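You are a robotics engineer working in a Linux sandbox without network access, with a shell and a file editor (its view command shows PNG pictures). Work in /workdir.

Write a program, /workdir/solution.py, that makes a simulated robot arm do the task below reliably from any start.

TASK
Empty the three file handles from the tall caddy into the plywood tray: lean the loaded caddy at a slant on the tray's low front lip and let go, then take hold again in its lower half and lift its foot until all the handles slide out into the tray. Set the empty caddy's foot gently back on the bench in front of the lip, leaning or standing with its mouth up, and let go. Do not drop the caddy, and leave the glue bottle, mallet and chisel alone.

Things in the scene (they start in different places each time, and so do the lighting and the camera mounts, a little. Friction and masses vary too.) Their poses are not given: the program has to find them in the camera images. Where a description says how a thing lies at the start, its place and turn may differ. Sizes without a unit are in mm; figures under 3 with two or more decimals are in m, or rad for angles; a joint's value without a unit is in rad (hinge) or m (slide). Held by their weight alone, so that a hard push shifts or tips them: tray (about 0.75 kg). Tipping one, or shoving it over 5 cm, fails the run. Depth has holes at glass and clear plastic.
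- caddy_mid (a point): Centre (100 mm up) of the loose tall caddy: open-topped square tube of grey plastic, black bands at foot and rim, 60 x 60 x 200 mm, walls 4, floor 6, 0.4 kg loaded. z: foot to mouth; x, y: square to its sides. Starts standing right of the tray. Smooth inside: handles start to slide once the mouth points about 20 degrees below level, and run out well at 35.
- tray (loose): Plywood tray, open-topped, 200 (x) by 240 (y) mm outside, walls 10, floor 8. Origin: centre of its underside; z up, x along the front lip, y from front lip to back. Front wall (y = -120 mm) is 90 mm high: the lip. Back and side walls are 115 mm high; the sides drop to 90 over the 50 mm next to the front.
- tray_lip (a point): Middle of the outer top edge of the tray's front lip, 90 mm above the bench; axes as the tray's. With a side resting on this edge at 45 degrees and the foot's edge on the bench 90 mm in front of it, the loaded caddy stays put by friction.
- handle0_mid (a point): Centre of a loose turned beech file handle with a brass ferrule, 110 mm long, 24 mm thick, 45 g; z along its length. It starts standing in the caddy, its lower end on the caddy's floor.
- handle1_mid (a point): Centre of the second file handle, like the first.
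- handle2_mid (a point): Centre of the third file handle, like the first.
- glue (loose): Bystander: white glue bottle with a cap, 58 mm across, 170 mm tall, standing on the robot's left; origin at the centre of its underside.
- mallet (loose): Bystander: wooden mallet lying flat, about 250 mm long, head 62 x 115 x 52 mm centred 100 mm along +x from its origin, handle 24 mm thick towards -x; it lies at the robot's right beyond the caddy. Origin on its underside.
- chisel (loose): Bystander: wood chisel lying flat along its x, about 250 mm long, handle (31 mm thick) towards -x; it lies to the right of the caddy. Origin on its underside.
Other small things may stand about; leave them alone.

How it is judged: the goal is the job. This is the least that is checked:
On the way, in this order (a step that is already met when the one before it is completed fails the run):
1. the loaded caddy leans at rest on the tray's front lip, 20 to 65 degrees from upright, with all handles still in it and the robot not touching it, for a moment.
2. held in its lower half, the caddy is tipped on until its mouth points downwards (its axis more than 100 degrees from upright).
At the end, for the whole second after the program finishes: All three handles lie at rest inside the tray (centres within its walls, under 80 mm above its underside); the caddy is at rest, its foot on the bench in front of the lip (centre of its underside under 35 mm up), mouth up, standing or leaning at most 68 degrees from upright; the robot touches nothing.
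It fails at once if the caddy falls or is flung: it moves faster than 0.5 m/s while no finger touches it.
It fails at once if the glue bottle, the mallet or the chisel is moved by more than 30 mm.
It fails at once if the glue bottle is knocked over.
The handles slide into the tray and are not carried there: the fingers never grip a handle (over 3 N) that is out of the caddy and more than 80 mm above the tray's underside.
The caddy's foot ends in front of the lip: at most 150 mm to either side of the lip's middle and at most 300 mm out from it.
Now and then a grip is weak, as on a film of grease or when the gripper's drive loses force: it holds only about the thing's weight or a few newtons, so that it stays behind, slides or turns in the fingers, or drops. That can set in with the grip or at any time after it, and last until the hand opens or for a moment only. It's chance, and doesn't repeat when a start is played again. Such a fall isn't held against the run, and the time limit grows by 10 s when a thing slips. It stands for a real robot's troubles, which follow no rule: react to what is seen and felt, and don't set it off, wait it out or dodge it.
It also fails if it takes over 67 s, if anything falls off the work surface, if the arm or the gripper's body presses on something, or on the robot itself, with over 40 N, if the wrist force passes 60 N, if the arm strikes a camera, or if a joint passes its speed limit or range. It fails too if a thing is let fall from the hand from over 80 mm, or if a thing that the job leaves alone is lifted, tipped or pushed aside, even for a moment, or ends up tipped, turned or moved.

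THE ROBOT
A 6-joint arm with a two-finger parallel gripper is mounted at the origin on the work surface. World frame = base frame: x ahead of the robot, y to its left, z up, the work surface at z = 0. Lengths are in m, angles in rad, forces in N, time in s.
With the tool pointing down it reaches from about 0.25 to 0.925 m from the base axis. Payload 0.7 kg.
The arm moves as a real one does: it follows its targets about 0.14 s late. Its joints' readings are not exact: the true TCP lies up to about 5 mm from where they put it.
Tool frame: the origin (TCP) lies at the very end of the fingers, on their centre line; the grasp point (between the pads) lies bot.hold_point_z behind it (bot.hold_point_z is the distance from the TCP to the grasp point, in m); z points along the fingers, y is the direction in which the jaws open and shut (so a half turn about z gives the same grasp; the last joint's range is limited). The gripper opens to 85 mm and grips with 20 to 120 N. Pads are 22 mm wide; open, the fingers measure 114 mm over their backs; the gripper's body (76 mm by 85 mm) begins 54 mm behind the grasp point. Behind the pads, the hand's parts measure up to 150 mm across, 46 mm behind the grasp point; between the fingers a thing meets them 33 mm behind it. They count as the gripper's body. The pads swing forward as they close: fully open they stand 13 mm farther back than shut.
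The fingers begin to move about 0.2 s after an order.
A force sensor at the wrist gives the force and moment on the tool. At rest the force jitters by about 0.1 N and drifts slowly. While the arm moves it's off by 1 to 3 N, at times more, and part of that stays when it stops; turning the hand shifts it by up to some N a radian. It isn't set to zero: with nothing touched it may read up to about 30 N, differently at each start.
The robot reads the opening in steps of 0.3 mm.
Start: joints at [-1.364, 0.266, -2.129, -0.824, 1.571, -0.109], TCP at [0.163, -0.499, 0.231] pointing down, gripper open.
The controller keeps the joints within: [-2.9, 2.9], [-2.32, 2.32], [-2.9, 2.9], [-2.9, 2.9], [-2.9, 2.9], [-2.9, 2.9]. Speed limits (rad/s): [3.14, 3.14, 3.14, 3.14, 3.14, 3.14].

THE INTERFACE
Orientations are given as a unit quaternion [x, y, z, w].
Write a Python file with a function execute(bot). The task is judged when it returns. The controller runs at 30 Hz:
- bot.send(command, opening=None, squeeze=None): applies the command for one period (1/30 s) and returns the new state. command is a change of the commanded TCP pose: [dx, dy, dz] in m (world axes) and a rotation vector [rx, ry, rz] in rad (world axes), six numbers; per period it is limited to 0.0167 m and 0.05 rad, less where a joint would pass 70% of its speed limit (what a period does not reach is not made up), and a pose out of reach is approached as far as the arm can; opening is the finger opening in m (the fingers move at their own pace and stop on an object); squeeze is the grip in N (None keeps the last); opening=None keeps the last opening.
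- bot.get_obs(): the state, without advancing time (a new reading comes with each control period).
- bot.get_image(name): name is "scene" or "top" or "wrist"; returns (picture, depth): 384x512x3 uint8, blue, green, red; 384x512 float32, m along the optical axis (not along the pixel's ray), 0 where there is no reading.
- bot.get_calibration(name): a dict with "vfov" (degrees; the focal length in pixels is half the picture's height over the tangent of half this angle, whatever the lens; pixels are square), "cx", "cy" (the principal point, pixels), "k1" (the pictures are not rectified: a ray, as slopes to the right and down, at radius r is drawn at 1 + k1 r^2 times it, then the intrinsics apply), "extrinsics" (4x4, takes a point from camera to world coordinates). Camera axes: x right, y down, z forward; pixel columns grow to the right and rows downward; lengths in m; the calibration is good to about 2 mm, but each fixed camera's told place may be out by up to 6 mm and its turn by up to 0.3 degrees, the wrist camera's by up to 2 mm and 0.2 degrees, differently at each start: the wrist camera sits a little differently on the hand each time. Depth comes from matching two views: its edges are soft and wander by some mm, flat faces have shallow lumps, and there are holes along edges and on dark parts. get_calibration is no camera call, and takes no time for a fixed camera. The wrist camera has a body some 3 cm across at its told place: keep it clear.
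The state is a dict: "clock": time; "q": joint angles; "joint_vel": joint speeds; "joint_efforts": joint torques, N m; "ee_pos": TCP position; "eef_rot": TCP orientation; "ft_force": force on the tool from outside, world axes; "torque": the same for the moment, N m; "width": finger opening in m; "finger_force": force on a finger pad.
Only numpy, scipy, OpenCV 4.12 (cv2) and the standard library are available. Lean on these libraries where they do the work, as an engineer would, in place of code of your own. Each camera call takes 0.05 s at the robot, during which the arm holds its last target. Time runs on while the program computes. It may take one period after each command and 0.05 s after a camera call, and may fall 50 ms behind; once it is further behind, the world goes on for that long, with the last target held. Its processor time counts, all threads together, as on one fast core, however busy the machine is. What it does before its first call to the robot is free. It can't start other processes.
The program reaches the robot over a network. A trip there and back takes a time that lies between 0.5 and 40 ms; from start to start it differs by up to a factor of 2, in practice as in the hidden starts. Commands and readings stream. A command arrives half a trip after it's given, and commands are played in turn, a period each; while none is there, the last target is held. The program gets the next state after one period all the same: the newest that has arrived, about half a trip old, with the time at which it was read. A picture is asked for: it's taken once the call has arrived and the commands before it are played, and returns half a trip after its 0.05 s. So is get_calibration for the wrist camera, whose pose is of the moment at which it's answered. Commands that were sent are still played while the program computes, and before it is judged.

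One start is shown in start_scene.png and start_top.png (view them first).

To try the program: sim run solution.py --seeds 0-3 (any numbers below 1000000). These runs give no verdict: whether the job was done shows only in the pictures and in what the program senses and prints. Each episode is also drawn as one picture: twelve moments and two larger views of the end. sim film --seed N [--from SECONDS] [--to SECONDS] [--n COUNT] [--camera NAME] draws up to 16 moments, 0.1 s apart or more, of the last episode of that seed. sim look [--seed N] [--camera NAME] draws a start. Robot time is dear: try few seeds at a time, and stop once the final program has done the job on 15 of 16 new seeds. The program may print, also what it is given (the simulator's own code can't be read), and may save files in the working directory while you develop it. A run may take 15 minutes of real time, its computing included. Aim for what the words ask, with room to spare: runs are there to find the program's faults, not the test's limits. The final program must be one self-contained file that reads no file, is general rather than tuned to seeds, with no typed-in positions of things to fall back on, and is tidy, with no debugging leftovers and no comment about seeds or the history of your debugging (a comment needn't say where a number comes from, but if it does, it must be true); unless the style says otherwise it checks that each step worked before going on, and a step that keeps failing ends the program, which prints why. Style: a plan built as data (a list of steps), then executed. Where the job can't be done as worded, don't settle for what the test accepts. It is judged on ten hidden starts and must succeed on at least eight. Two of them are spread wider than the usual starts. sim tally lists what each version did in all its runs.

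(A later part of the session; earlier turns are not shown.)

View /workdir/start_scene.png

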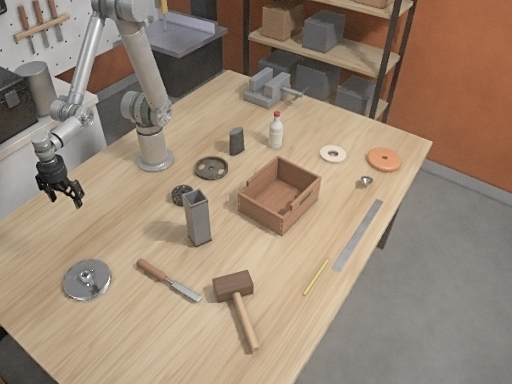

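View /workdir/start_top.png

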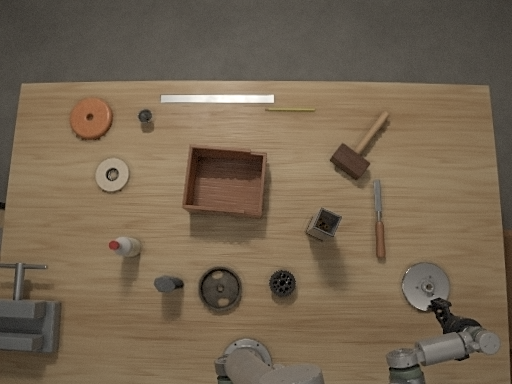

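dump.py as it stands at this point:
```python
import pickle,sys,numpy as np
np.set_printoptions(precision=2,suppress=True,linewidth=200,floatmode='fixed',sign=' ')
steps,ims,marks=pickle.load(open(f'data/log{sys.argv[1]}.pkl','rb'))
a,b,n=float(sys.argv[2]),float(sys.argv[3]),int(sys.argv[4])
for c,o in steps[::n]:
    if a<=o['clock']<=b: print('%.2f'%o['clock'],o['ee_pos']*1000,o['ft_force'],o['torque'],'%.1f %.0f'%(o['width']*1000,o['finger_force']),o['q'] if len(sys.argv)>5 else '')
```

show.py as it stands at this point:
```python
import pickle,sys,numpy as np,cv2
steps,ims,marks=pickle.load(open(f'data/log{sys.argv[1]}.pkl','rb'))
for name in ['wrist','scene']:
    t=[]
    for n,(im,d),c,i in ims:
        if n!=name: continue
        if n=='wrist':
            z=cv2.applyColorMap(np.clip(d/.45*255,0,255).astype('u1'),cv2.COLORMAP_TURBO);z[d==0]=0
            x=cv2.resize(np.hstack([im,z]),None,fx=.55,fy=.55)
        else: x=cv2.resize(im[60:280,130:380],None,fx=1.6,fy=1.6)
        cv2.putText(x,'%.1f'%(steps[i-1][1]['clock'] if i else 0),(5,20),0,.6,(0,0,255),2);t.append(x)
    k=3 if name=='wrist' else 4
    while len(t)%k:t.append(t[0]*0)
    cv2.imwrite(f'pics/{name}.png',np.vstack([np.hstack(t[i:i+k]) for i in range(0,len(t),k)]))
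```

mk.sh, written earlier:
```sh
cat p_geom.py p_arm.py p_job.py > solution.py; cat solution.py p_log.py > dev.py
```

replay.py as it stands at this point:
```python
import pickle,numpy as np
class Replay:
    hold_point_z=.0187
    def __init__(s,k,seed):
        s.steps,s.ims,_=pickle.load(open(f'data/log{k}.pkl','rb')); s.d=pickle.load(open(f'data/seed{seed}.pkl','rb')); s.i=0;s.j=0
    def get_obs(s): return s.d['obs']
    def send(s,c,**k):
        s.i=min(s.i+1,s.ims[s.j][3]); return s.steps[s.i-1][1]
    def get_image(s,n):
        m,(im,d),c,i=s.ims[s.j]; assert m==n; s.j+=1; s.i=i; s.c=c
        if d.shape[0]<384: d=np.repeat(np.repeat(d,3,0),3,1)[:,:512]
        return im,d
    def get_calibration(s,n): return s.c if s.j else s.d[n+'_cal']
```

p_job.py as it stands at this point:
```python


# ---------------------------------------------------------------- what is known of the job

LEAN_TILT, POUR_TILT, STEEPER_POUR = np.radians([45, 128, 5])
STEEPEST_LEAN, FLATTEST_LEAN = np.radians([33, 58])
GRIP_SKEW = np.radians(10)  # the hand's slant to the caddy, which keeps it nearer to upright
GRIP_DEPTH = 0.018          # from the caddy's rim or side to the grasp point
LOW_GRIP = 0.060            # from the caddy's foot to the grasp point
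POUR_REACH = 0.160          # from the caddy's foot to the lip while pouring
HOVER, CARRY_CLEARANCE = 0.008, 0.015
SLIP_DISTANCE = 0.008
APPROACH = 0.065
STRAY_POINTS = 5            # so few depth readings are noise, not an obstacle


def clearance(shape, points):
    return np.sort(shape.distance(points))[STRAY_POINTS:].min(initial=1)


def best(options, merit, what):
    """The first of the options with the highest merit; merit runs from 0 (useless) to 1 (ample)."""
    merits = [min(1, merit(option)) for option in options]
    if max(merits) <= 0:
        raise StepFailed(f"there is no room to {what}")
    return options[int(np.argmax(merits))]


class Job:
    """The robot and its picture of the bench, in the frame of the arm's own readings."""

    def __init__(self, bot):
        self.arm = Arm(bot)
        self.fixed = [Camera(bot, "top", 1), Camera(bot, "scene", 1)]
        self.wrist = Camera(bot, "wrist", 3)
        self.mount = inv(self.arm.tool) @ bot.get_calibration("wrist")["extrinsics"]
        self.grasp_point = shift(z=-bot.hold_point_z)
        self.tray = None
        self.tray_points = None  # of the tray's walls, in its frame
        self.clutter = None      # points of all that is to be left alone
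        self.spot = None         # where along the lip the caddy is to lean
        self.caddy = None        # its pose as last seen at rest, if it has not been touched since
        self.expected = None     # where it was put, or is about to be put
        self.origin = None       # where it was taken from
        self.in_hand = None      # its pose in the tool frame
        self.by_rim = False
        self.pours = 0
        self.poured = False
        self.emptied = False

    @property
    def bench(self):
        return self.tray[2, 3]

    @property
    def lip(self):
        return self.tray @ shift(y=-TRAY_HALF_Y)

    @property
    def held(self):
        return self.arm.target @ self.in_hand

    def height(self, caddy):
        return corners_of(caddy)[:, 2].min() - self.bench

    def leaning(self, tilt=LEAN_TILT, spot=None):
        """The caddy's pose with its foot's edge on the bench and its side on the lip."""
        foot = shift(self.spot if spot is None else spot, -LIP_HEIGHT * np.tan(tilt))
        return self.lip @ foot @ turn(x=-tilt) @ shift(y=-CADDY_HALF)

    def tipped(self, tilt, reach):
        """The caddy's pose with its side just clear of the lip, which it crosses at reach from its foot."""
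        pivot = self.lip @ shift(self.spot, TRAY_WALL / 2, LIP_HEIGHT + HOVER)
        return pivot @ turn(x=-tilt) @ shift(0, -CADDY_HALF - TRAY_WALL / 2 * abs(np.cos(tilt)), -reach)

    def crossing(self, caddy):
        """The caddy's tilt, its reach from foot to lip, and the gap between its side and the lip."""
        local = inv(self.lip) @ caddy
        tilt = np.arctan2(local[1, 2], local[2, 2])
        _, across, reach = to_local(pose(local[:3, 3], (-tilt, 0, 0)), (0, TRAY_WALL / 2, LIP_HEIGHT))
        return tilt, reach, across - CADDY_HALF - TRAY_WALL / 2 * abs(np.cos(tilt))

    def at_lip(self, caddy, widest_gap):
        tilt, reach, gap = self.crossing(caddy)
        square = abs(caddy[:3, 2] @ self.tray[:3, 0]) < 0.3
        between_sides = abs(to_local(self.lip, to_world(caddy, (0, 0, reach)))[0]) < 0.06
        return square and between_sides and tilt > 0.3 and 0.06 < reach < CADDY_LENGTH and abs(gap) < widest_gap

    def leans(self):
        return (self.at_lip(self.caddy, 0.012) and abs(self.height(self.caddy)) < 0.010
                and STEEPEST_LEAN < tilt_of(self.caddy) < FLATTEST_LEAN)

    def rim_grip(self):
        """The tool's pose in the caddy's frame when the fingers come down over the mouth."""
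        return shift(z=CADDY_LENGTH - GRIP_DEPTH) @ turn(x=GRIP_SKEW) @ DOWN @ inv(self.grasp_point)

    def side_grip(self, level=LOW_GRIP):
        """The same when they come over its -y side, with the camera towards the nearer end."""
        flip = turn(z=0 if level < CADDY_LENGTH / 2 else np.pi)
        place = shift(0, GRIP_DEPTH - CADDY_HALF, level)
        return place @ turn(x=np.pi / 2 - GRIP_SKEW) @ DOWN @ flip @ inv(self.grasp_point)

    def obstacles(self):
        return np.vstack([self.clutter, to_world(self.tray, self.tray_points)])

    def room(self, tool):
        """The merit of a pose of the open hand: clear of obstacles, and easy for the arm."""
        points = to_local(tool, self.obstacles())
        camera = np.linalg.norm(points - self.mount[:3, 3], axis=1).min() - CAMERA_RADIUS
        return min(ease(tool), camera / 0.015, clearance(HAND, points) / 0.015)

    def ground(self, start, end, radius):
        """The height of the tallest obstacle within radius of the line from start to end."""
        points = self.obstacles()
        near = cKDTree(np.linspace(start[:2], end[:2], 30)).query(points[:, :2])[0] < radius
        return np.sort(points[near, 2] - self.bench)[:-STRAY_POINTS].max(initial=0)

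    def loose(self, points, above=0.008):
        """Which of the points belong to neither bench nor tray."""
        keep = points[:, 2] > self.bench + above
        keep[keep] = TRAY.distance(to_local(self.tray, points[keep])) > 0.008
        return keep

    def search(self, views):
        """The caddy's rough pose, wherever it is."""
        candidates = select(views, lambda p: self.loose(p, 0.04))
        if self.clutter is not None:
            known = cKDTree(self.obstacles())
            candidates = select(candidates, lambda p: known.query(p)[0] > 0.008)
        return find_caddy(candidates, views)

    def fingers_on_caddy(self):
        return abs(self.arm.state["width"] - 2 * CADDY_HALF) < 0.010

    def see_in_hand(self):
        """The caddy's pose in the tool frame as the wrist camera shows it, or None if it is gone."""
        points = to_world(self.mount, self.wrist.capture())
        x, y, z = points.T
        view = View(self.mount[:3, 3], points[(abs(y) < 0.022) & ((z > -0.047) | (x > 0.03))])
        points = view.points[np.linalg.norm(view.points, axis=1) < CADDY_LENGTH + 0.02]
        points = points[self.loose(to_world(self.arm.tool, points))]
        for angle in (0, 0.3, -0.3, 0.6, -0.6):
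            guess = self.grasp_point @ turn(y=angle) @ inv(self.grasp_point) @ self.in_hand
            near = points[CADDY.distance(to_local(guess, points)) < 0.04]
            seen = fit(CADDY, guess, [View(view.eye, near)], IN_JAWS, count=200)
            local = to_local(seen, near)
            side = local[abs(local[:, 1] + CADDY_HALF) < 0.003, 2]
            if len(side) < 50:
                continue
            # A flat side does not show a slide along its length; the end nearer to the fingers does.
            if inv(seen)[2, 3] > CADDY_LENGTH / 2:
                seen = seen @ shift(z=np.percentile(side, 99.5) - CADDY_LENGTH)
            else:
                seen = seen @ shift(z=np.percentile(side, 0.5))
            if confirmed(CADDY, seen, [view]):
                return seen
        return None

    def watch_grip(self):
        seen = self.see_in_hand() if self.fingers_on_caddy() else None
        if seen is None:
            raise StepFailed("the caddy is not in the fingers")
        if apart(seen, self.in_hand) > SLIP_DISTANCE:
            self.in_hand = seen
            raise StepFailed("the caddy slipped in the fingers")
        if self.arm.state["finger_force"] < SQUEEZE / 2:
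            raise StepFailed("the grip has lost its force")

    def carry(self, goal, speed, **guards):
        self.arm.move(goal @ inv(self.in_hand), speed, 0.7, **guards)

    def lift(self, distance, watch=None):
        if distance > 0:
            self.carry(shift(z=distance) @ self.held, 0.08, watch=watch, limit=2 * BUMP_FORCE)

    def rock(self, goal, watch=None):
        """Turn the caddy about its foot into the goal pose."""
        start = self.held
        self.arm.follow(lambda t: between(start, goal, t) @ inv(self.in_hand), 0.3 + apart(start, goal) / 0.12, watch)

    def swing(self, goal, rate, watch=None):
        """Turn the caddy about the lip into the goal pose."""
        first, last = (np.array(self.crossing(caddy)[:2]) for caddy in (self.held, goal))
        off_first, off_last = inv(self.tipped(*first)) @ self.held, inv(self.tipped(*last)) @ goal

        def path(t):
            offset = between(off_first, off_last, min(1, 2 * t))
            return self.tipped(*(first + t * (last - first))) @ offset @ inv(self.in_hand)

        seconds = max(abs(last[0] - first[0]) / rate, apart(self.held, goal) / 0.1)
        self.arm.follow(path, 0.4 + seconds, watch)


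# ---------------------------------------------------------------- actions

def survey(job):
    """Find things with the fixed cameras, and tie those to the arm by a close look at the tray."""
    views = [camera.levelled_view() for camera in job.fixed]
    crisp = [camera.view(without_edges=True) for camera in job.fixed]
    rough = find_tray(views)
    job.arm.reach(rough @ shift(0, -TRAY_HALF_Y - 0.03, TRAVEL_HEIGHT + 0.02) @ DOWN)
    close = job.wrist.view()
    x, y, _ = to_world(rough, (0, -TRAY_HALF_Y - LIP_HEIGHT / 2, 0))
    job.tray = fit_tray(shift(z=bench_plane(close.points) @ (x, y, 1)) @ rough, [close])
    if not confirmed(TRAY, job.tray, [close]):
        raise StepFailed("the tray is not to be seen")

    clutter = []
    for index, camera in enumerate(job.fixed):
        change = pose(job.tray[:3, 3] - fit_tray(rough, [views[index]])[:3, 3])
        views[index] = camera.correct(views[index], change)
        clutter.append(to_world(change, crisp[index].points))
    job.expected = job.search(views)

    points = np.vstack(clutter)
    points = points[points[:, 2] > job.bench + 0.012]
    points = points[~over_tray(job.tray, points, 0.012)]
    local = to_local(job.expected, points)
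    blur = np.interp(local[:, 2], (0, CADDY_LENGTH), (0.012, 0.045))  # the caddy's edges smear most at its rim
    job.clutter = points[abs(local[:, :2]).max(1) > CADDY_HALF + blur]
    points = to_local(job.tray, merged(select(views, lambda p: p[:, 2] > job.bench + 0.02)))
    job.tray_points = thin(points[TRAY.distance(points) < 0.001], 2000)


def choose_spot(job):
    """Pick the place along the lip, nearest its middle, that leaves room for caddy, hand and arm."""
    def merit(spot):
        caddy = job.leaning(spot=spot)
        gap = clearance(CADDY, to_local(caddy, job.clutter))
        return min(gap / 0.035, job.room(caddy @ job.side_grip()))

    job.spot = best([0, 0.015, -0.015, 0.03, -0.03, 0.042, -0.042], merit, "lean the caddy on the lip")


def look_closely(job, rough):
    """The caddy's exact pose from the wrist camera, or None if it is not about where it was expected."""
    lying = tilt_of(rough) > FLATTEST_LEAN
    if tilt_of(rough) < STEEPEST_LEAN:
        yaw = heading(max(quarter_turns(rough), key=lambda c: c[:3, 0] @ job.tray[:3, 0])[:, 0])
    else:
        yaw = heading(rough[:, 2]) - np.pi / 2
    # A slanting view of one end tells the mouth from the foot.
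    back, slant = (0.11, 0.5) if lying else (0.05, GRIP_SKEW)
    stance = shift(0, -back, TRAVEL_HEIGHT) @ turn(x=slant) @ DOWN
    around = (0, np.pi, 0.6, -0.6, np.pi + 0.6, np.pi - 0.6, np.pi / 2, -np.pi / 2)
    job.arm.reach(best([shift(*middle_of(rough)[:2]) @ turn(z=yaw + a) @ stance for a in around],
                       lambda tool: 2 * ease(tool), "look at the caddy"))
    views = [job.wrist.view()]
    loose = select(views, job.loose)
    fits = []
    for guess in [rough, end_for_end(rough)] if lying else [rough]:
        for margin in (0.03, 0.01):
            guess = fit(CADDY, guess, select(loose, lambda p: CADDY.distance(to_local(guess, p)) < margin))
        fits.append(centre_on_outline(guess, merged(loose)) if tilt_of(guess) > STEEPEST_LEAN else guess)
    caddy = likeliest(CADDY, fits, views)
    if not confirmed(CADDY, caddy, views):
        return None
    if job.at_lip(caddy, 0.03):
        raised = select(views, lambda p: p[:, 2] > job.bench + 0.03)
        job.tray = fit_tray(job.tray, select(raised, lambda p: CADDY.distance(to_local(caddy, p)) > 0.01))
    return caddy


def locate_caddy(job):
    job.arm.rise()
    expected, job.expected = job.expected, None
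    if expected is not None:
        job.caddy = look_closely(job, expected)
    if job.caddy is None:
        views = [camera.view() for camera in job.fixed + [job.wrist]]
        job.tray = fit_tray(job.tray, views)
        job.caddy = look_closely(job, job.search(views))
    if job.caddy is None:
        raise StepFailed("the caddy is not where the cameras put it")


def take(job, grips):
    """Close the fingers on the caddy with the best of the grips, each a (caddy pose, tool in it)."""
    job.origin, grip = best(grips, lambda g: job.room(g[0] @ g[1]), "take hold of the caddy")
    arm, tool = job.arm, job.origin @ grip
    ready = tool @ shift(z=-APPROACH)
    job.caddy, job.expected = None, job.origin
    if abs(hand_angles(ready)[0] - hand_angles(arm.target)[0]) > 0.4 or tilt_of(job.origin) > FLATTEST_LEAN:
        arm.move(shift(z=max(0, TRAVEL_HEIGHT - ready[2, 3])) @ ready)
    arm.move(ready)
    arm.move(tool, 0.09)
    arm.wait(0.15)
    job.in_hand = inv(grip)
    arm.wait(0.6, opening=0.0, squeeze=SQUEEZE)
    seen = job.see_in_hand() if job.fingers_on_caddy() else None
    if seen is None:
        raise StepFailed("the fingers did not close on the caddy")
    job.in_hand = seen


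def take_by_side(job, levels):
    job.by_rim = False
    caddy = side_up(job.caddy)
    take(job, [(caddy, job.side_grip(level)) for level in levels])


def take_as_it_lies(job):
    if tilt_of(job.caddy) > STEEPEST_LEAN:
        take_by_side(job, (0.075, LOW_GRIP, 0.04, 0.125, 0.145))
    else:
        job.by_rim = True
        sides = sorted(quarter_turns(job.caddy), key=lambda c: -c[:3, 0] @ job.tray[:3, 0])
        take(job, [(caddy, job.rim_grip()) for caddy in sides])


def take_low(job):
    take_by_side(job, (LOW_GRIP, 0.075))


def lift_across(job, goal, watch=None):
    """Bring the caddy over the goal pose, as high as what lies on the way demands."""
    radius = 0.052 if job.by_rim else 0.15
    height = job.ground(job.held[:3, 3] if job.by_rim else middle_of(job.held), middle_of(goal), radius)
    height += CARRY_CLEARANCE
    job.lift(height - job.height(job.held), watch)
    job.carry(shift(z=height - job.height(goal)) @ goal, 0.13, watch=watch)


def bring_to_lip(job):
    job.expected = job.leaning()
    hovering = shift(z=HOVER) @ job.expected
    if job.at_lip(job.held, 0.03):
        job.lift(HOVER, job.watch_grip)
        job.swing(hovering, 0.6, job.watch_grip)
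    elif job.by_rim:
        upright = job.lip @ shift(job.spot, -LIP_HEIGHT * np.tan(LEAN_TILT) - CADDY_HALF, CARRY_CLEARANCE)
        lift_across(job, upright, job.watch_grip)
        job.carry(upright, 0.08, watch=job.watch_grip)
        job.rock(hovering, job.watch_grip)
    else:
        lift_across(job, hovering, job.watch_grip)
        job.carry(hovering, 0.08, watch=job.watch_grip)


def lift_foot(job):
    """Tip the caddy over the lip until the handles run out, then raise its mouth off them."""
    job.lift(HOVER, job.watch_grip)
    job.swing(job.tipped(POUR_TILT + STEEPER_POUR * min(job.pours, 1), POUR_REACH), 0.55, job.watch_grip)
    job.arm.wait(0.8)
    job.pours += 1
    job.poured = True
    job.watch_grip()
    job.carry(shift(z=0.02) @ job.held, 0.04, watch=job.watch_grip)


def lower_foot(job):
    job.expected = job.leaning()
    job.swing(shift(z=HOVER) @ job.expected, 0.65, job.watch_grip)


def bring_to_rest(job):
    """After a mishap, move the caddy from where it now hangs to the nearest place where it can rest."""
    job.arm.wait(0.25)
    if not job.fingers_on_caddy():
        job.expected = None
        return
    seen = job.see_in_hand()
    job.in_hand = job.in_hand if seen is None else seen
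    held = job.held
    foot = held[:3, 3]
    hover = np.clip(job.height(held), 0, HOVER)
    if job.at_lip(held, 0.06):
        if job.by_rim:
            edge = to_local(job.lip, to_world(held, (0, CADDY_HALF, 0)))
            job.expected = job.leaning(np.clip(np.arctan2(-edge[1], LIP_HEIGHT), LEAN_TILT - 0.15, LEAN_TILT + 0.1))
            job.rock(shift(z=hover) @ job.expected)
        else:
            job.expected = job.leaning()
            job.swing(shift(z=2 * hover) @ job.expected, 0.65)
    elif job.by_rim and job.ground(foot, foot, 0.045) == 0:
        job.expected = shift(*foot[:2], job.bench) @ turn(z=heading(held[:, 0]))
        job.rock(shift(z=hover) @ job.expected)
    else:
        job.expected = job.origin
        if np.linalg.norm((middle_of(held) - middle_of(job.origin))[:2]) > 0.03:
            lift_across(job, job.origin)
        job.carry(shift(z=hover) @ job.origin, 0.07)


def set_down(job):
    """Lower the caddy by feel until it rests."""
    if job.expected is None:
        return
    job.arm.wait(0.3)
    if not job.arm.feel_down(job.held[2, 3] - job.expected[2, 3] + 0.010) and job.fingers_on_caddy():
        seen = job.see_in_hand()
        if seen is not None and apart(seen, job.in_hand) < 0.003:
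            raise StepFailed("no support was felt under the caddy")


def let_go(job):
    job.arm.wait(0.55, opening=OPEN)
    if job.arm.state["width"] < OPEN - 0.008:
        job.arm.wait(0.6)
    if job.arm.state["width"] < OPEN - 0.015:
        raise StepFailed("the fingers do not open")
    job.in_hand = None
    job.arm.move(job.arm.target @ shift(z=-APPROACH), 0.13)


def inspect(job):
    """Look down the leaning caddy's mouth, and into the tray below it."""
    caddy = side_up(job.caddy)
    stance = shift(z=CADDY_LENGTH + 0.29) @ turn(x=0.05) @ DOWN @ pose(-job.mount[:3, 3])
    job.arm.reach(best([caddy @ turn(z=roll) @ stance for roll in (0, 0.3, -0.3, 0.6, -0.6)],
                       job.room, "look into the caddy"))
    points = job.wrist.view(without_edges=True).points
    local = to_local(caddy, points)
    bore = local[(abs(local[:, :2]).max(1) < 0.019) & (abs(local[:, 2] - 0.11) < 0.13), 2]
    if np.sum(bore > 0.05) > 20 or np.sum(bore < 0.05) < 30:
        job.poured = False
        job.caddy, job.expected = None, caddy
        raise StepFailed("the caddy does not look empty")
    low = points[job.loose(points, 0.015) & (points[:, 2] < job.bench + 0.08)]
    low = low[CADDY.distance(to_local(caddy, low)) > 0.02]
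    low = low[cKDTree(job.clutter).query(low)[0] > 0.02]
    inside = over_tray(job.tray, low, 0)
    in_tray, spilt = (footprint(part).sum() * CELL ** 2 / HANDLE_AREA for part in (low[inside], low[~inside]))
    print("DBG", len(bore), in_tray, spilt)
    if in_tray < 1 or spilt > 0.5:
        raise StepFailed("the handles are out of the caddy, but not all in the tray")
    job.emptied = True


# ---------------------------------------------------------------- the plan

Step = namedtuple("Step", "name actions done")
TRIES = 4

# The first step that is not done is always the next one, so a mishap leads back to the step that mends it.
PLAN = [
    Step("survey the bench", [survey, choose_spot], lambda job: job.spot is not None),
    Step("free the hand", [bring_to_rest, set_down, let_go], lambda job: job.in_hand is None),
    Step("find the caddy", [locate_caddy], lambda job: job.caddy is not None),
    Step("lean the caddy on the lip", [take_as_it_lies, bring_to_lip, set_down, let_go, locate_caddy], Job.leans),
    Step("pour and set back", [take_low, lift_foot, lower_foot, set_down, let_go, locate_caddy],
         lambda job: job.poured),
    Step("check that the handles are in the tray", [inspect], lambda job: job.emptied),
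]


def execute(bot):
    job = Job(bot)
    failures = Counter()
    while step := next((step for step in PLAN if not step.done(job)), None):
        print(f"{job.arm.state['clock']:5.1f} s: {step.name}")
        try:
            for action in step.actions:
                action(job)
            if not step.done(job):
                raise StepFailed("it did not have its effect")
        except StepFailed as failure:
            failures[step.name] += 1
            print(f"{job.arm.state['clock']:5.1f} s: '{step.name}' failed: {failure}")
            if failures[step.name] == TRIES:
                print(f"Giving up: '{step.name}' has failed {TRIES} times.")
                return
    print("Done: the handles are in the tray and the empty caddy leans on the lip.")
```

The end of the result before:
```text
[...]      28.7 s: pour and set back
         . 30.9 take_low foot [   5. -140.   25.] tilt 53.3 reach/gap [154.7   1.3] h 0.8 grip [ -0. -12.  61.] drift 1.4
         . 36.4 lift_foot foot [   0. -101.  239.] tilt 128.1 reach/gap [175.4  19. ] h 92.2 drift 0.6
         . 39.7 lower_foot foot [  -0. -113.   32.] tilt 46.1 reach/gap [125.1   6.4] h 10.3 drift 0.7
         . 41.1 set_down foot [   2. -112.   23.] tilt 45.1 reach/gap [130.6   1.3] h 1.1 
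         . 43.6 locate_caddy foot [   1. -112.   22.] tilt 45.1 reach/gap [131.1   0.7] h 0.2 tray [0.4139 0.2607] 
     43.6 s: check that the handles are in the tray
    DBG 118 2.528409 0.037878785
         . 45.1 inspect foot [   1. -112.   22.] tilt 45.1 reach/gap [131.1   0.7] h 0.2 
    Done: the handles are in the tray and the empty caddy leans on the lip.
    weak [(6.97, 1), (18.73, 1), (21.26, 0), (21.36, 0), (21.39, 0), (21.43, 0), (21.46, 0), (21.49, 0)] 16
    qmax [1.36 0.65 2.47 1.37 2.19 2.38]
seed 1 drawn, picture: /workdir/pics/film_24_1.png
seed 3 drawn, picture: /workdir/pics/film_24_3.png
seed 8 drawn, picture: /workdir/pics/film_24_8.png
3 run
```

```bash
cd /workdir; sim film --seed 3 --from 20.9 --to 24.2 --n 12; sim film --seed 8 --from 21 --to 25.4 --n 12; python3 dump.py 3426470 20.9 24.3 3;  python3 dump.py 3501407 21 25.4 3
cat > show.py <<'E'
import pickle,sys,numpy as np,cv2
t=[]
for k,a,b in zip(*[iter(sys.argv[1:])]*3):
    steps,ims,marks=pickle.load(open(f'data/log{k}.pkl','rb'))
    for n,(im,d),c,i in ims:
        if n!='wrist' or not float(a)<=steps[i-1][1]['clock']<=float(b): continue
        z=cv2.applyColorMap(np.clip(d/.45*255,0,255).astype('u1'),cv2.COLORMAP_TURBO);z[d==0]=0
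        x=cv2.resize(np.hstack([im,z]),None,fx=1.5,fy=1.5)
        cv2.putText(x,'%.1f'%(steps[i-1][1]['clock']),(5,20),0,.6,(0,0,255),2);t.append(x)
while len(t)%3:t.append(t[0]*0)
cv2.imwrite('pics/wrist.png',np.vstack([np.hstack(t[i:i+3]) for i in range(0,len(t),3)]))
E
python3 show.py 3426470 20.9 24.6 3501407 21 25.3
```

View /workdir/pics/wrist.png

```text
picture: /workdir/pics/part_0_3.png
picture: /workdir/pics/part_1_8.png
20.98 [594.18 -43.31 178.48] [ 4.80 -0.64 -4.66] [ 0.78  0.01  0.08] 59.1 78 
21.07 [594.46 -41.65 181.92] [ 4.26 -0.78 -4.36] [ 0.77  0.02  0.06] 59.1 79 
21.24 [595.76 -39.16 187.00] [ 4.75 -0.49 -0.24] [ 0.48 -0.03  0.14] 60.4 0 
21.34 [596.09 -38.36 188.73] [ 4.42 -0.47 -0.63] [ 0.47  0.02  0.07] 60.4 0 
21.52 [595.88 -37.24 188.60] [ 5.04  0.17 -0.17] [ 0.50  0.02  0.07] 60.4 0 
21.62 [595.62 -37.04 187.91] [ 4.32 -0.74 -0.57] [ 0.49  0.02  0.09] 60.4 0 
21.72 [595.52 -37.07 187.55] [ 4.27 -0.69 -0.33] [ 0.49  0.03  0.06] 60.4 0 
21.88 [595.84 -37.07 187.61] [ 4.62 -0.53 -0.28] [ 0.50  0.02  0.06] 60.4 0 
21.98 [595.93 -36.42 186.92] [ 4.11  0.37 -1.17] [ 0.57  0.04  0.05] 60.4 0 
22.08 [598.54 -39.33 186.08] [ 5.02  0.54 -0.32] [ 0.51 -0.01  0.08] 60.4 0 
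22.18 [599.26 -49.72 181.68] [ 4.12 -0.34 -0.22] [ 0.48  0.00  0.06] 60.4 0 
22.28 [599.59 -64.40 175.25] [ 3.93  0.22  0.28] [ 0.44  0.00  0.07] 60.4 0 
22.38 [600.04 -81.27 168.14] [ 3.76  0.35 -0.61] [ 0.38 -0.00  0.06] 60.4 0 
22.48 [600.20 -98.26 160.93] [ 3.65 -0.70  1.42] [ 0.32 -0.03  0.07] 60.4 0 
22.58 [ 598.80 -113.14  153.58] [ 4.54 -1.41  0.34] [ 0.27 -0.04  0.06] 60.4 0 
22.68 [ 597.45 -124.03  148.05] [ 4.48 -1.79  0.36] [ 0.22 -0.03  0.05] 60.4 0 
22.78 [ 597.72 -129.50  146.03] [ 4.82 -0.65 -0.19] [ 0.23 -0.03  0.05] 60.4 0 
22.88 [ 598.22 -131.11  144.76] [ 4.36 -0.43 -0.03] [ 0.24 -0.01  0.06] 60.4 0 
22.98 [ 598.97 -131.79  142.32] [ 4.75 -0.41  0.10] [ 0.24 -0.03  0.06] 60.4 0 
23.08 [ 600.04 -132.50  138.31] [ 4.34 -0.10 -0.03] [ 0.24 -0.04  0.06] 60.4 0 
23.18 [ 600.92 -133.17  132.58] [ 4.85 -0.35  0.82] [ 0.23 -0.04  0.06] 60.4 0 
23.28 [ 599.99 -133.36  124.20] [ 4.88 -0.38  0.01] [ 0.24 -0.02  0.05] 60.4 0 
23.38 [ 599.22 -133.45  114.90] [ 4.83 -0.50  0.01] [ 0.24 -0.03  0.05] 60.4 0 
23.48 [ 598.81 -133.50  105.11] [ 4.68  0.10 -0.19] [ 0.24 -0.03  0.05] 60.4 0 
23.58 [ 598.57 -133.52   94.92] [ 4.49 -0.54 -0.54] [ 0.25 -0.04  0.06] 60.4 0 
23.68 [ 598.42 -133.52   84.54] [ 4.31 -0.59  0.07] [ 0.24 -0.05  0.06] 60.4 0 
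23.78 [ 598.33 -133.50   74.20] [ 4.41 -0.19 -0.17] [ 0.25 -0.03  0.07] 60.4 0 
23.88 [ 598.25 -133.49   64.16] [ 4.89  0.22  0.34] [ 0.24 -0.04  0.06] 60.4 0 
23.98 [ 597.95 -133.43   54.53] [ 4.49 -0.30 -0.02] [ 0.24 -0.01  0.06] 60.4 0 
24.08 [ 601.60 -135.23   52.69] [  5.77   2.21  41.75] [-2.06  1.37  0.01] 60.7 21 
24.18 [ 600.21 -134.48   53.47] [  1.53   1.88  10.99] [-0.11  0.90 -0.20] 60.7 6 
24.28 [ 598.20 -133.69   55.69] [ 4.65 -0.20  0.04] [ 0.23 -0.04  0.06] 60.4 0 
21.06 [ 448.53   65.39  100.21] [-1.31  1.53  3.89] [-0.06 -0.09  0.00] 59.1 76 
21.16 [ 448.47   64.26  103.24] [-0.57  0.28  3.41] [-0.08 -0.09  0.02] 59.1 76 
21.26 [ 448.24   63.80  107.55] [-1.64  0.22  6.05] [ 0.07  0.00  0.02] 60.7 0 
21.43 [ 448.32   65.11  115.29] [-1.12  1.89  7.75] [ 0.17 -0.04 -0.01] 61.9 0 
21.52 [ 447.92   64.75  115.99] [-0.80  1.30  7.55] [ 0.16 -0.04  0.02] 61.9 0 
21.69 [ 447.65   63.90  115.72] [-0.93  1.45  7.53] [ 0.16 -0.05  0.04] 61.9 0 
21.79 [ 448.17   63.79  115.93] [-0.88  1.24  7.60] [ 0.17 -0.06  0.02] 60.7 0 
21.89 [ 448.11   63.75  118.09] [-1.13  1.28  7.35] [ 0.16 -0.04  0.01] 46.5 0 
21.99 [ 448.36   63.74  124.49] [-0.84  1.27  7.26] [ 0.18 -0.05  0.03] 31.3 0 
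22.09 [ 448.64   63.75  134.04] [-1.04  1.17  7.28] [ 0.16 -0.06  0.03] 16.1 0 
22.19 [ 448.81   63.76  145.14] [-1.16  0.71  7.85] [ 0.16 -0.05  0.02] 1.3 0 
22.29 [ 448.97   63.76  156.55] [-0.95  0.73  7.84] [ 0.15 -0.05  0.02] 0.0 0 
22.39 [ 449.11   63.77  166.83] [-0.56  1.29  7.86] [ 0.17 -0.06  0.03] 0.0 0 
22.49 [ 449.24   63.78  174.46] [-0.54  1.28  7.81] [ 0.15 -0.05  0.04] 0.0 0 
22.59 [ 449.22   63.87  177.91] [-0.50  0.89  7.93] [ 0.12 -0.06  0.03] 0.0 0 
22.69 [ 448.70   65.44  177.62] [-0.96  2.09  7.42] [ 0.20 -0.05  0.03] 0.0 0 
22.79 [ 449.00   63.04  176.62] [-0.47  0.96  7.43] [ 0.16 -0.05  0.03] 0.0 0 
22.89 [ 449.88   58.45  175.60] [-0.84  1.35  7.03] [ 0.09 -0.05  0.02] 0.0 0 
22.99 [ 450.86   52.38  173.03] [-0.55  1.55  6.35] [ 0.03 -0.06  0.02] 0.0 0 
23.09 [ 451.79   45.34  169.25] [-1.18  0.74  6.93] [-0.04 -0.07  0.02] 0.0 0 
23.19 [ 452.81   37.83  165.18] [-1.06  0.82  6.45] [-0.13 -0.08  0.01] 0.0 0 
23.29 [ 453.88   30.29  161.17] [-0.80  0.78  5.92] [-0.20 -0.11  0.00] 0.0 0 
23.39 [ 454.95   23.15  157.45] [-0.52  0.06  5.54] [-0.26 -0.11  0.02] 0.0 0 
23.49 [ 455.93   16.88  154.23] [-0.29  0.08  4.95] [-0.33 -0.12  0.01] 0.0 0 
23.59 [ 456.76   11.91  151.73] [-1.07  0.39  5.37] [-0.38 -0.12  0.02] 0.0 0 
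23.69 [ 457.33    8.71  150.14] [-0.80  0.37  4.51] [-0.40 -0.13  0.01] 0.0 0 
23.79 [ 457.68    7.37  149.05] [-0.20  0.80  4.91] [-0.38 -0.12  0.03] 0.0 0 
23.89 [ 457.47    6.86  146.61] [-0.75  0.16  4.88] [-0.36 -0.12  0.02] 0.0 0 
23.99 [ 458.44    5.98  142.92] [-1.06  0.20  4.91] [-0.38 -0.12  0.01] 0.0 0 
24.09 [ 459.91    4.95  137.73] [-0.60  0.27  5.24] [-0.37 -0.11 -0.01] 0.0 0 
24.19 [ 458.91    5.06  129.99] [-1.31  0.55  4.64] [-0.39 -0.12  0.03] 0.0 0 
24.29 [ 458.23    5.17  121.29] [-0.52  0.62  4.81] [-0.39 -0.13  0.01] 0.0 0 
24.39 [ 457.92    5.20  111.91] [-1.30  0.62  4.83] [-0.39 -0.11  0.01] 0.0 0 
24.49 [ 457.90    5.18  102.04] [-0.70  0.79  5.05] [-0.38 -0.10  0.01] 0.0 0 
24.59 [ 457.88    5.18   91.79] [-0.82  0.75  4.28] [-0.38 -0.12  0.01] 0.0 0 
24.69 [ 457.85    5.19   81.38] [-0.89  0.25  4.32] [-0.39 -0.13  0.01] 0.0 0 
24.79 [ 457.81    5.20   71.09] [-1.55  0.15  4.45] [-0.38 -0.11  0.01] 0.0 0 
24.89 [ 462.52    3.67   65.19] [ -8.22 -16.89  62.06] [ 3.83  2.06  1.35] -0.0 28 
24.99 [ 459.92    3.70   65.20] [ 0.73  0.60  6.05] [-0.32 -0.19 -0.07] -0.0 1 
25.09 [ 456.18    4.74   70.96] [-0.27  0.76  4.65] [-0.37 -0.10  0.02] 0.0 0 
25.19 [ 455.72    4.76   74.74] [-0.76  0.61  4.77] [-0.38 -0.11  0.03] 0.0 0 
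25.29 [ 455.95    4.56   76.19] [-0.59  0.63  4.70] [-0.38 -0.12  0.03] 0.0 0 
25.39 [ 456.75    4.16   77.07] [-0.55  0.51  4.53] [-0.39 -0.12  0.01] 0.0 0
```

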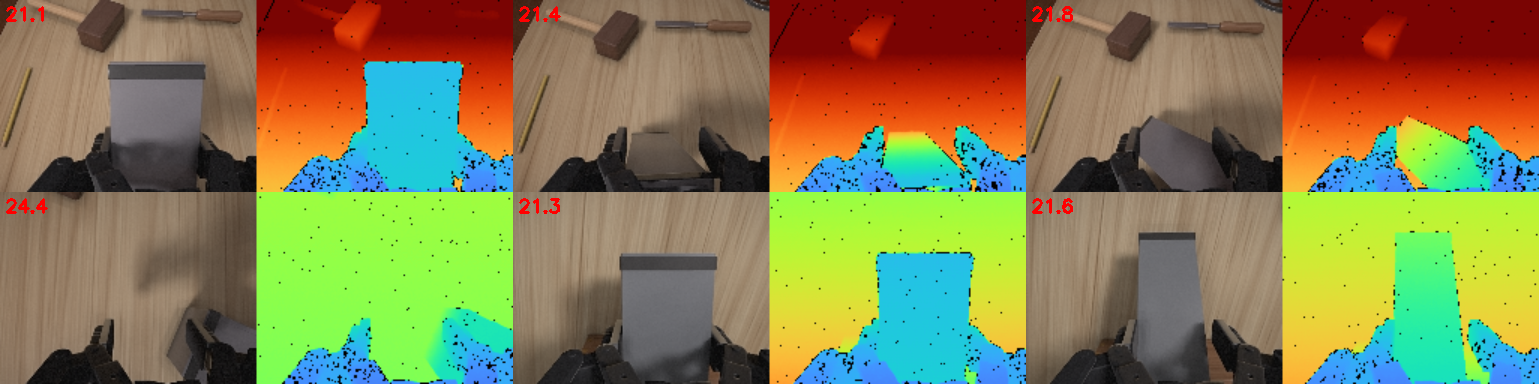

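View /workdir/pics/part_0_3.png

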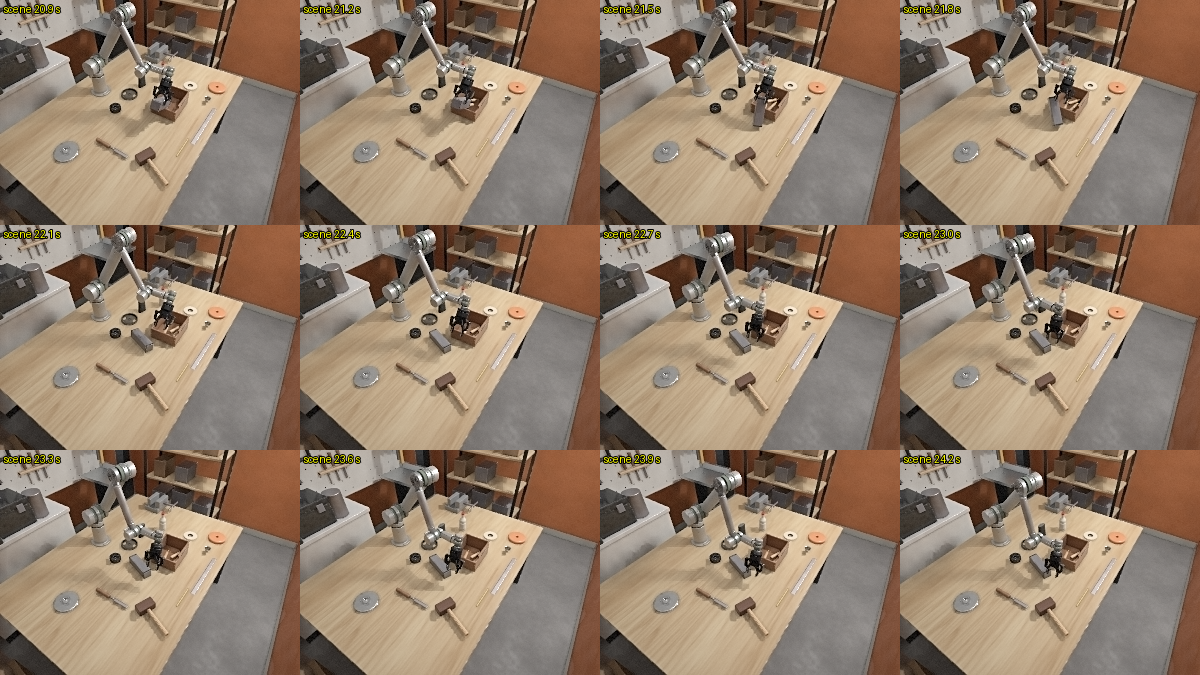

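```bash
cd /workdir; python3 - <<'E'
s=open('p_job.py').read()
def rep(a,b):
    global s
    assert a in s,a
    s=s.replace(a,b)
rep('''        return abs(self.arm.state["width"] - 2 * CADDY_HALF) < 0.010
''','''        return abs(self.arm.state["width"] - 2 * CADDY_HALF - 0.004) < 0.010

    def watch_fingers(self):
        if not self.fingers_on_caddy():
            raise StepFailed("the caddy is not in the fingers")
''')
rep('''or None if it is gone."""
''','''or None if it is gone."""
        if not self.fingers_on_caddy():
            return None
''')
rep("seen = self.see_in_hand() if self.fingers_on_caddy() else None","seen = self.see_in_hand()")
rep("seen = job.see_in_hand() if job.fingers_on_caddy() else None","seen = job.see_in_hand()")
rep('''            if confirmed(CADDY, seen, [view]):
''','''            tips = abs(inv(seen)[:3, 3] - (0, 0, CADDY_LENGTH / 2))
            between_pads = tips[1] < CADDY_HALF + 0.008 and tips[2] < CADDY_LENGTH / 2 + 0.008
            if between_pads and confirmed(CADDY, seen, [view]):
''')
rep(" + 0.010) and job.fingers_on_caddy():"," + 0.010):")
rep('''    job.lift(HOVER, job.watch_grip)
    job.swing(job.tipped(POUR_TILT + STEEPER_POUR * min(job.pours, 1), POUR_REACH), 0.55, job.watch_grip)
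    job.arm.wait(0.8)
    job.pours += 1
    job.poured = True
    job.watch_grip()
    job.carry(shift(z=0.02) @ job.held, 0.04, watch=job.watch_grip)
''','''    def watch():
        job.watch_grip()
        job.poured |= tilt_of(job.held) > SLIDE_TILT

    job.lift(HOVER, watch)
    job.swing(job.tipped(job.pour_tilt, POUR_REACH), 0.55, watch)
    job.pour_tilt = SECOND_POUR_TILT
    for _ in range(3):
        job.arm.wait(0.2)
        watch()
    job.carry(shift(z=0.02) @ job.held, 0.04, watch=watch)
''')
rep("LEAN_TILT, POUR_TILT, STEEPER_POUR = np.radians([45, 128, 5])","LEAN_TILT, SLIDE_TILT, POUR_TILT, SECOND_POUR_TILT = np.radians([45, 113, 128, 134])")
rep("self.pours = 0","self.pour_tilt = POUR_TILT")
rep("self.poured = False\n        self.emptied = False","self.poured = False      # it has been tipped far enough for the handles to slide\n        self.emptied = False     # and they have been seen to be out")
a=s.index("def bring_to_rest");b=s.index("def set_down")
s=s[:a]+'''def bring_to_rest(job):
    """After a mishap, move the caddy from where it now hangs to the nearest place where it can rest."""
    job.arm.wait(0.3)
    seen = job.see_in_hand()
    if seen is not None:
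        job.in_hand = seen
    elif not (job.fingers_on_caddy() and job.arm.state["finger_force"] > 1):
        job.expected = None
        return
    held, watch = job.held, job.watch_fingers
    foot = held[:3, 3]
    hover = shift(z=np.clip(job.height(held), 0, 2 * HOVER))
    if job.at_lip(held, 0.06):
        if job.by_rim or job.height(held) < HOVER:
            edge = to_local(job.lip, to_world(held, (0, CADDY_HALF, 0)))
            tilt = np.clip(np.arctan2(-edge[1], LIP_HEIGHT), LEAN_TILT - 0.15, LEAN_TILT + 0.15)
            job.expected = job.leaning(tilt)
            job.rock(hover @ job.expected, 0.07, watch)
        else:
            job.expected = job.leaning()
            job.swing(hover @ job.expected, 0.6, watch)
    elif job.by_rim and job.ground(foot, foot, 0.045) == 0:
        job.expected = shift(*foot[:2], job.bench) @ turn(z=heading(held[:, 0]))
        job.rock(hover @ job.expected, 0.07, watch)
    else:
        job.expected = job.origin
        if np.linalg.norm((middle_of(held) - middle_of(job.origin))[:2]) > 0.04:
            lift_across(job, job.origin, watch)
        job.carry(hover @ job.origin, 0.05, watch=watch)


'''+s[b:]
rep("def rock(self, goal, watch=None):","def rock(self, goal, speed, watch):")
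rep("apart(start, goal) / 0.12","apart(start, goal) / speed")
rep("job.rock(hovering, job.watch_grip)","job.rock(hovering, 0.12, job.watch_grip)")
rep("def lift_across(job, goal, watch=None)","def lift_across(job, goal, watch)")
rep("def lift(self, distance, watch=None)","def lift(self, distance, watch)")
rep("rate, watch=None)","rate, watch)")
open('p_job.py','w').write(s)
E
sh mk.sh
echo '{"3281411":["bring",4.1,0.25,0.062],"3426470":["lift",3.9,0.4,0.0605],"3553077":["lower",0.5,0.15,0.061],"3149841":["bring",1.2,0.6,0.08]}' > cases.json; sim run inj.py --seeds 3,5,6,7
```

```text
seed 3: ran (49.08 s, 0.69 s of it while the program computed)
  peaks (forces smoothed over 0.04 s; joint_speed as a share of its limit): {'wrist_N': 9.0, 'joint_speed': 0.38}
  printed:
    log 3426470
      0.0 s: survey the bench
         . 3.2 choose_spot tray [0.5863 0.1419 0.0054] 3 spot 0 
      3.2 s: find the caddy
         . 4.8 locate_caddy foot [ -88. -188.   -0.] tilt 1.0 reach/gap [ 90.4 157.6] h -1.1 tray [0.5863 0.1419] 
      4.8 s: lean the caddy on the lip
         . 6.7 take_as_it_lies foot [ -87. -188.   -0.] tilt 1.1 reach/gap [ 90.9 158.1] h -0.9 grip [  0.   -0.3 183. ] drift 1.1
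         . 10.5 bring_to_lip foot [  -1. -111.   30.] tilt 43.8 reach/gap [124.2   8.6] h 8.8 drift 1.2
         . 12.2 set_down foot [   1. -112.   20.] tilt 45.1 reach/gap [132.1  -0.7] h -1.2 
         . 14.9 locate_caddy foot [  -2. -111.   21.] tilt 45.0 reach/gap [130.5  -0.1] h 0.1 tray [0.5863 0.1408] 
     14.9 s: pour and set back
         . 17.1 take_low foot [  -1. -113.   21.] tilt 45.6 reach/gap [132.8  -0.1] h -0.5 grip [  0.  -12.5  62.1] drift 3.0
    INJECT 20.9583 ['lift', 3.9, 0.4, 0.0605]
         . 21.4 lift_foot foot [   0. -102.  224.] tilt 127.4 reach/gap [166.6   8.4] h 78.7 drift 1000.0
     21.4 s: 'pour and set back' failed: the caddy is not in the fingers
     21.4 s: free the hand
         . 21.8 bring_to_rest foot [   0. -101.  223.] tilt 128.1 reach/gap [165.7   6.5] h 76.4 drift 1000.0
         . 21.8 set_down foot [   0. -101.  223.] tilt 128.1 reach/gap [165.7   6.5] h 76.4 
     23.5 s: find the caddy
         . 28.9 locate_caddy foot [   5. -118.   29.] tilt 90.0 reach/gap [-122.8   31. ] h -1.1 tray [0.5858 0.1427] 
     28.9 s: lean the caddy on the lip
         . 32.0 take_as_it_lies foot [   6. -123.   30.] tilt 90.3 reach/gap [-128.2   29.3] h -1.2 grip [  0.  -12.6  70.4] drift 4.8
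         . 42.2 bring_to_lip foot [   0. -112.   34.] tilt 45.1 reach/gap [122.5   8.8] h 12.3 drift 1.0
         . 43.6 set_down foot [   1. -112.   22.] tilt 45.1 reach/gap [130.5   1. ] h 1.1 
         . 46.1 locate_caddy foot [  -1. -110.   21.] tilt 44.6 reach/gap [129.4  -0.2] h -0.0 tray [0.5861 0.1412] 
     46.1 s: check that the handles are in the tray
    DBG 117 2.840909 0.037878785
         . 47.6 inspect foot [  -1. -110.   21.] tilt 44.6 reach/gap [129.4  -0.2] h -0.0 
    Done: the handles are in the tray and the empty caddy leans on the lip.
    weak [(6.51, 2), (16.86, 2), (21.19, 7), (21.23, 0), (21.26, 0), (21.29, 0), (21.32, 0), (21.36, 0)] 15
    qmax [1.36 0.82 2.28 1.41 2.13 2.19]
seed 5: ran (36.23 s, 0.48 s of it while the program computed)
  peaks (forces smoothed over 0.04 s; joint_speed as a share of its limit): {'wrist_N': 8.76, 'joint_speed': 0.53}
  printed:
    log 3281411
      0.0 s: survey the bench
         . 3.4 choose_spot tray [0.5992 0.2147 0.0034] -7 spot 0 
      3.4 s: find the caddy
         . 5.3 locate_caddy foot [ -56. -311.   -1.] tilt 1.4 reach/gap [ 85.5 282.8] h -1.5 tray [0.5992 0.2147] 
      5.3 s: lean the caddy on the lip
         . 9.2 take_as_it_lies foot [ -58. -315.   -0.] tilt 0.6 reach/gap [ 88.5 285.1] h -0.5 grip [  0.    1.2 182.4] drift 3.7
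    INJECT 13.3083 ['bring', 4.1, 0.25, 0.062]
         . 13.8 bring_to_lip foot [   1. -108.   20.] tilt 43.4 reach/gap [128.2   0.5] h -0.4 drift 10.5
     13.8 s: 'lean the caddy on the lip' failed: the caddy slipped in the fingers
     13.8 s: free the hand
         . 14.6 bring_to_rest foot [   1. -109.   21.] tilt 44.5 reach/gap [129.4  -1.1] h -0.5 drift 0.2
         . 15.3 set_down foot [   1. -106.   19.] tilt 44.0 reach/gap [128.2  -2.3] h -1.4 
     16.4 s: find the caddy
         . 18.0 locate_caddy foot [  -1. -110.   20.] tilt 44.4 reach/gap [130.2  -0.2] h -0.9 tray [0.5991 0.2172] 
     18.0 s: pour and set back
         . 20.1 take_low foot [   0. -110.   21.] tilt 45.0 reach/gap [130.5  -1.2] h -0.9 grip [  0.  -13.5  60.2] drift 2.8
         . 26.0 lift_foot foot [   0. -101.  238.] tilt 128.1 reach/gap [174.8  18.2] h 91.1 drift 0.9
         . 29.3 lower_foot foot [   1. -113.   33.] tilt 46.1 reach/gap [124.2   7.3] h 11.5 drift 1.1
         . 30.8 set_down foot [   0. -111.   21.] tilt 45.0 reach/gap [131.3  -0.3] h -0.6 
         . 33.3 locate_caddy foot [  -1. -111.   22.] tilt 45.3 reach/gap [130.5  -0. ] h 0.4 tray [0.6    0.2179] 
     33.3 s: check that the handles are in the tray
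    DBG 109 2.746212 0.13257575
         . 34.8 inspect foot [  -1. -111.   22.] tilt 45.3 reach/gap [130.5  -0. ] h 0.4 
    Done: the handles are in the tray and the empty caddy leans on the lip.
    weak [(8.97, 0), (13.57, 0), (13.61, 0), (13.64, 0), (13.68, 0), (13.71, 0), (13.74, 0), (13.78, 0)] 10
    qmax [1.36 0.77 2.33 1.27 2.19 2.42]
seed 6: ran (41.0 s, 0.65 s of it while the program computed)
  peaks (forces smoothed over 0.04 s; joint_speed as a share of its limit): {'wrist_N': 9.13, 'joint_speed': 0.55}
  printed:
    log 3553077
      0.0 s: survey the bench
         . 3.1 choose_spot tray [0.4885 0.2032 0.0044] -4 spot -0.042 
      3.1 s: find the caddy
         . 4.7 locate_caddy foot [  50. -190.    0.] tilt 0.4 reach/gap [ 88.5 160.1] h 0.1 tray [0.4885 0.2032] 
      4.7 s: lean the caddy on the lip
         . 6.6 take_as_it_lies foot [  51. -189.    1.] tilt 0.5 reach/gap [ 87.5 159.8] h 0.8 grip [  0.   -0.7 182.4] drift 1.5
         . 10.4 bring_to_lip foot [ -42. -111.   30.] tilt 43.7 reach/gap [123.8   9.1] h 9.3 drift 0.6
         . 12.2 set_down foot [ -41. -112.   20.] tilt 45.1 reach/gap [132.5  -0.9] h -1.6 
         . 14.8 locate_caddy foot [ -38. -112.   22.] tilt 45.2 reach/gap [131.4   0.4] h -0.2 tray [0.4886 0.2024] 
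     14.8 s: pour and set back
         . 17.0 take_low foot [ -38. -115.   21.] tilt 45.8 reach/gap [133.5   0.8] h -0.5 grip [ -0.  -12.2  62. ] drift 2.7
         . 22.7 lift_foot foot [ -42. -101.  238.] tilt 128.1 reach/gap [175.   18.4] h 91.5 drift 1.9
    INJECT 23.225 ['lower', 0.5, 0.15, 0.061]
         . 23.7 lower_foot foot [ -40. -124.  216.] tilt 116.2 reach/gap [171.9  23.9] h 100.7 drift 1000.0
     23.7 s: 'pour and set back' failed: the caddy is not in the fingers
     23.7 s: free the hand
         . 24.0 bring_to_rest foot [ -41. -135.  199.] tilt 111.1 reach/gap [169.4  19.4] h 98.6 drift 1000.0
         . 24.0 set_down foot [ -41. -135.  199.] tilt 111.1 reach/gap [169.4  19.4] h 98.6 
     25.7 s: find the caddy
         . 27.7 locate_caddy foot [ -30. -114.   21.] tilt 44.6 reach/gap [131.8   6.5] h -0.9 tray [0.4888 0.2041] 
     27.7 s: lean the caddy on the lip
         . 29.8 take_as_it_lies foot [ -29. -116.   21.] tilt 45.0 reach/gap [133.4   7.3] h -1.0 grip [ -0.  -11.9  76.7] drift 1.9
         . 34.4 bring_to_lip foot [ -42. -112.   34.] tilt 45.1 reach/gap [122.4   8.9] h 12.4 drift 1.1
         . 35.7 set_down foot [ -41. -112.   23.] tilt 45.1 reach/gap [129.6   1.7] h 2.1 
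         . 38.1 locate_caddy foot [ -40. -110.   21.] tilt 44.4 reach/gap [130.1   0.2] h -0.6 tray [0.4887 0.2028] 
     38.1 s: check that the handles are in the tray
    DBG 120 2.8219695 0.085227266
         . 39.6 inspect foot [ -40. -110.   21.] tilt 44.4 reach/gap [130.1   0.2] h -0.6 
    Done: the handles are in the tray and the empty caddy leans on the lip.
    weak [(6.37, 0), (16.76, 0), (23.46, 1), (23.49, 0), (23.52, 0), (23.56, 0), (23.59, 0), (23.62, 0)] 10
    qmax [1.36 0.67 2.53 1.45 2.16 2.46]
seed 7: ran (39.0 s, 0.71 s of it while the program computed)
  peaks (forces smoothed over 0.04 s; joint_speed as a share of its limit): {'wrist_N': 7.62, 'joint_speed': 0.41}
  printed:
    log 3149841
      0.0 s: survey the bench
         . 3.3 choose_spot tray [0.6229 0.178  0.0046] -9 spot 0 
      3.3 s: find the caddy
         . 4.9 locate_caddy foot [-150. -177.   -1.] tilt 0.9 reach/gap [ 90.4 147.4] h -1.7 tray [0.6229 0.178 ] 
      4.9 s: lean the caddy on the lip
         . 6.8 take_as_it_lies foot [-149. -178.   -0.] tilt 0.9 reach/gap [ 90.1 147.9] h -1.0 grip [  0.   -0.1 182.6] drift 0.6
    INJECT 8.0667 ['bring', 1.2, 0.6, 0.08]
         . 8.6 bring_to_lip foot [ -36. -135.   18.] tilt 0.4 reach/gap [ 71.9 104.9] h 17.9 drift 1000.0
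      8.6 s: 'lean the caddy on the lip' failed: the caddy is not in the fingers
      8.6 s: free the hand
         . 8.9 bring_to_rest foot [ -17. -127.   17.] tilt 0.2 reach/gap [73.2 96.9] h 16.7 drift 1000.0
         . 8.9 set_down foot [ -17. -127.   17.] tilt 0.2 reach/gap [73.2 96.9] h 16.7 
     10.0 s: find the caddy
         . 11.4 locate_caddy foot [ -68. -144.   -1.] tilt 0.7 reach/gap [ 89.2 114.7] h -1.2 tray [0.6227 0.177 ] 
     11.4 s: lean the caddy on the lip
         . 13.3 take_as_it_lies foot [ -67. -144.    0.] tilt 0.6 reach/gap [ 88.4 115.1] h -0.1 grip [ -0.    0.  182.1] drift 0.1
         . 16.7 bring_to_lip foot [   0. -111.   29.] tilt 43.9 reach/gap [124.2   8.2] h 8.7 drift 0.9
         . 18.4 set_down foot [   1. -112.   20.] tilt 45.1 reach/gap [132.   -0.7] h -1.2 
         . 21.1 locate_caddy foot [   2. -112.   21.] tilt 45.0 reach/gap [131.5   0.5] h -0.4 tray [0.6226 0.1769] 
     21.1 s: pour and set back
         . 23.2 take_low foot [   3. -113.   22.] tilt 45.4 reach/gap [132.4   1. ] h -0.2 grip [  0.  -12.3  61. ] drift 1.6
         . 28.9 lift_foot foot [   0. -101.  238.] tilt 128.1 reach/gap [174.7  18. ] h 90.9 drift 1.0
         . 32.1 lower_foot foot [   1. -113.   33.] tilt 46.0 reach/gap [124.2   7.1] h 11.3 drift 1.7
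         . 33.6 set_down foot [   0. -111.   22.] tilt 45.1 reach/gap [130.6   0.6] h 0.6 
         . 36.0 locate_caddy foot [   1. -111.   22.] tilt 45.1 reach/gap [130.4   0.6] h 0.7 tray [0.6231 0.1777] 
     36.0 s: check that the handles are in the tray
    DBG 102 2.7083333 0.04734848
         . 37.6 inspect foot [   1. -111.   22.] tilt 45.1 reach/gap [130.4   0.6] h 0.7 
    Done: the handles are in the tray and the empty caddy leans on the lip.
    weak [(6.65, 0), (13.12, 6), (22.96, 5)] 3
    qmax [1.36 0.77 2.54 1.38 2.18 2.36]
seed 3 drawn, picture: /workdir/pics/film_28_3.png
seed 5 drawn, picture: /workdir/pics/film_28_5.png
seed 6 drawn, picture: /workdir/pics/film_28_6.png
seed 7 drawn, picture: /workdir/pics/film_28_7.png
4 run
```

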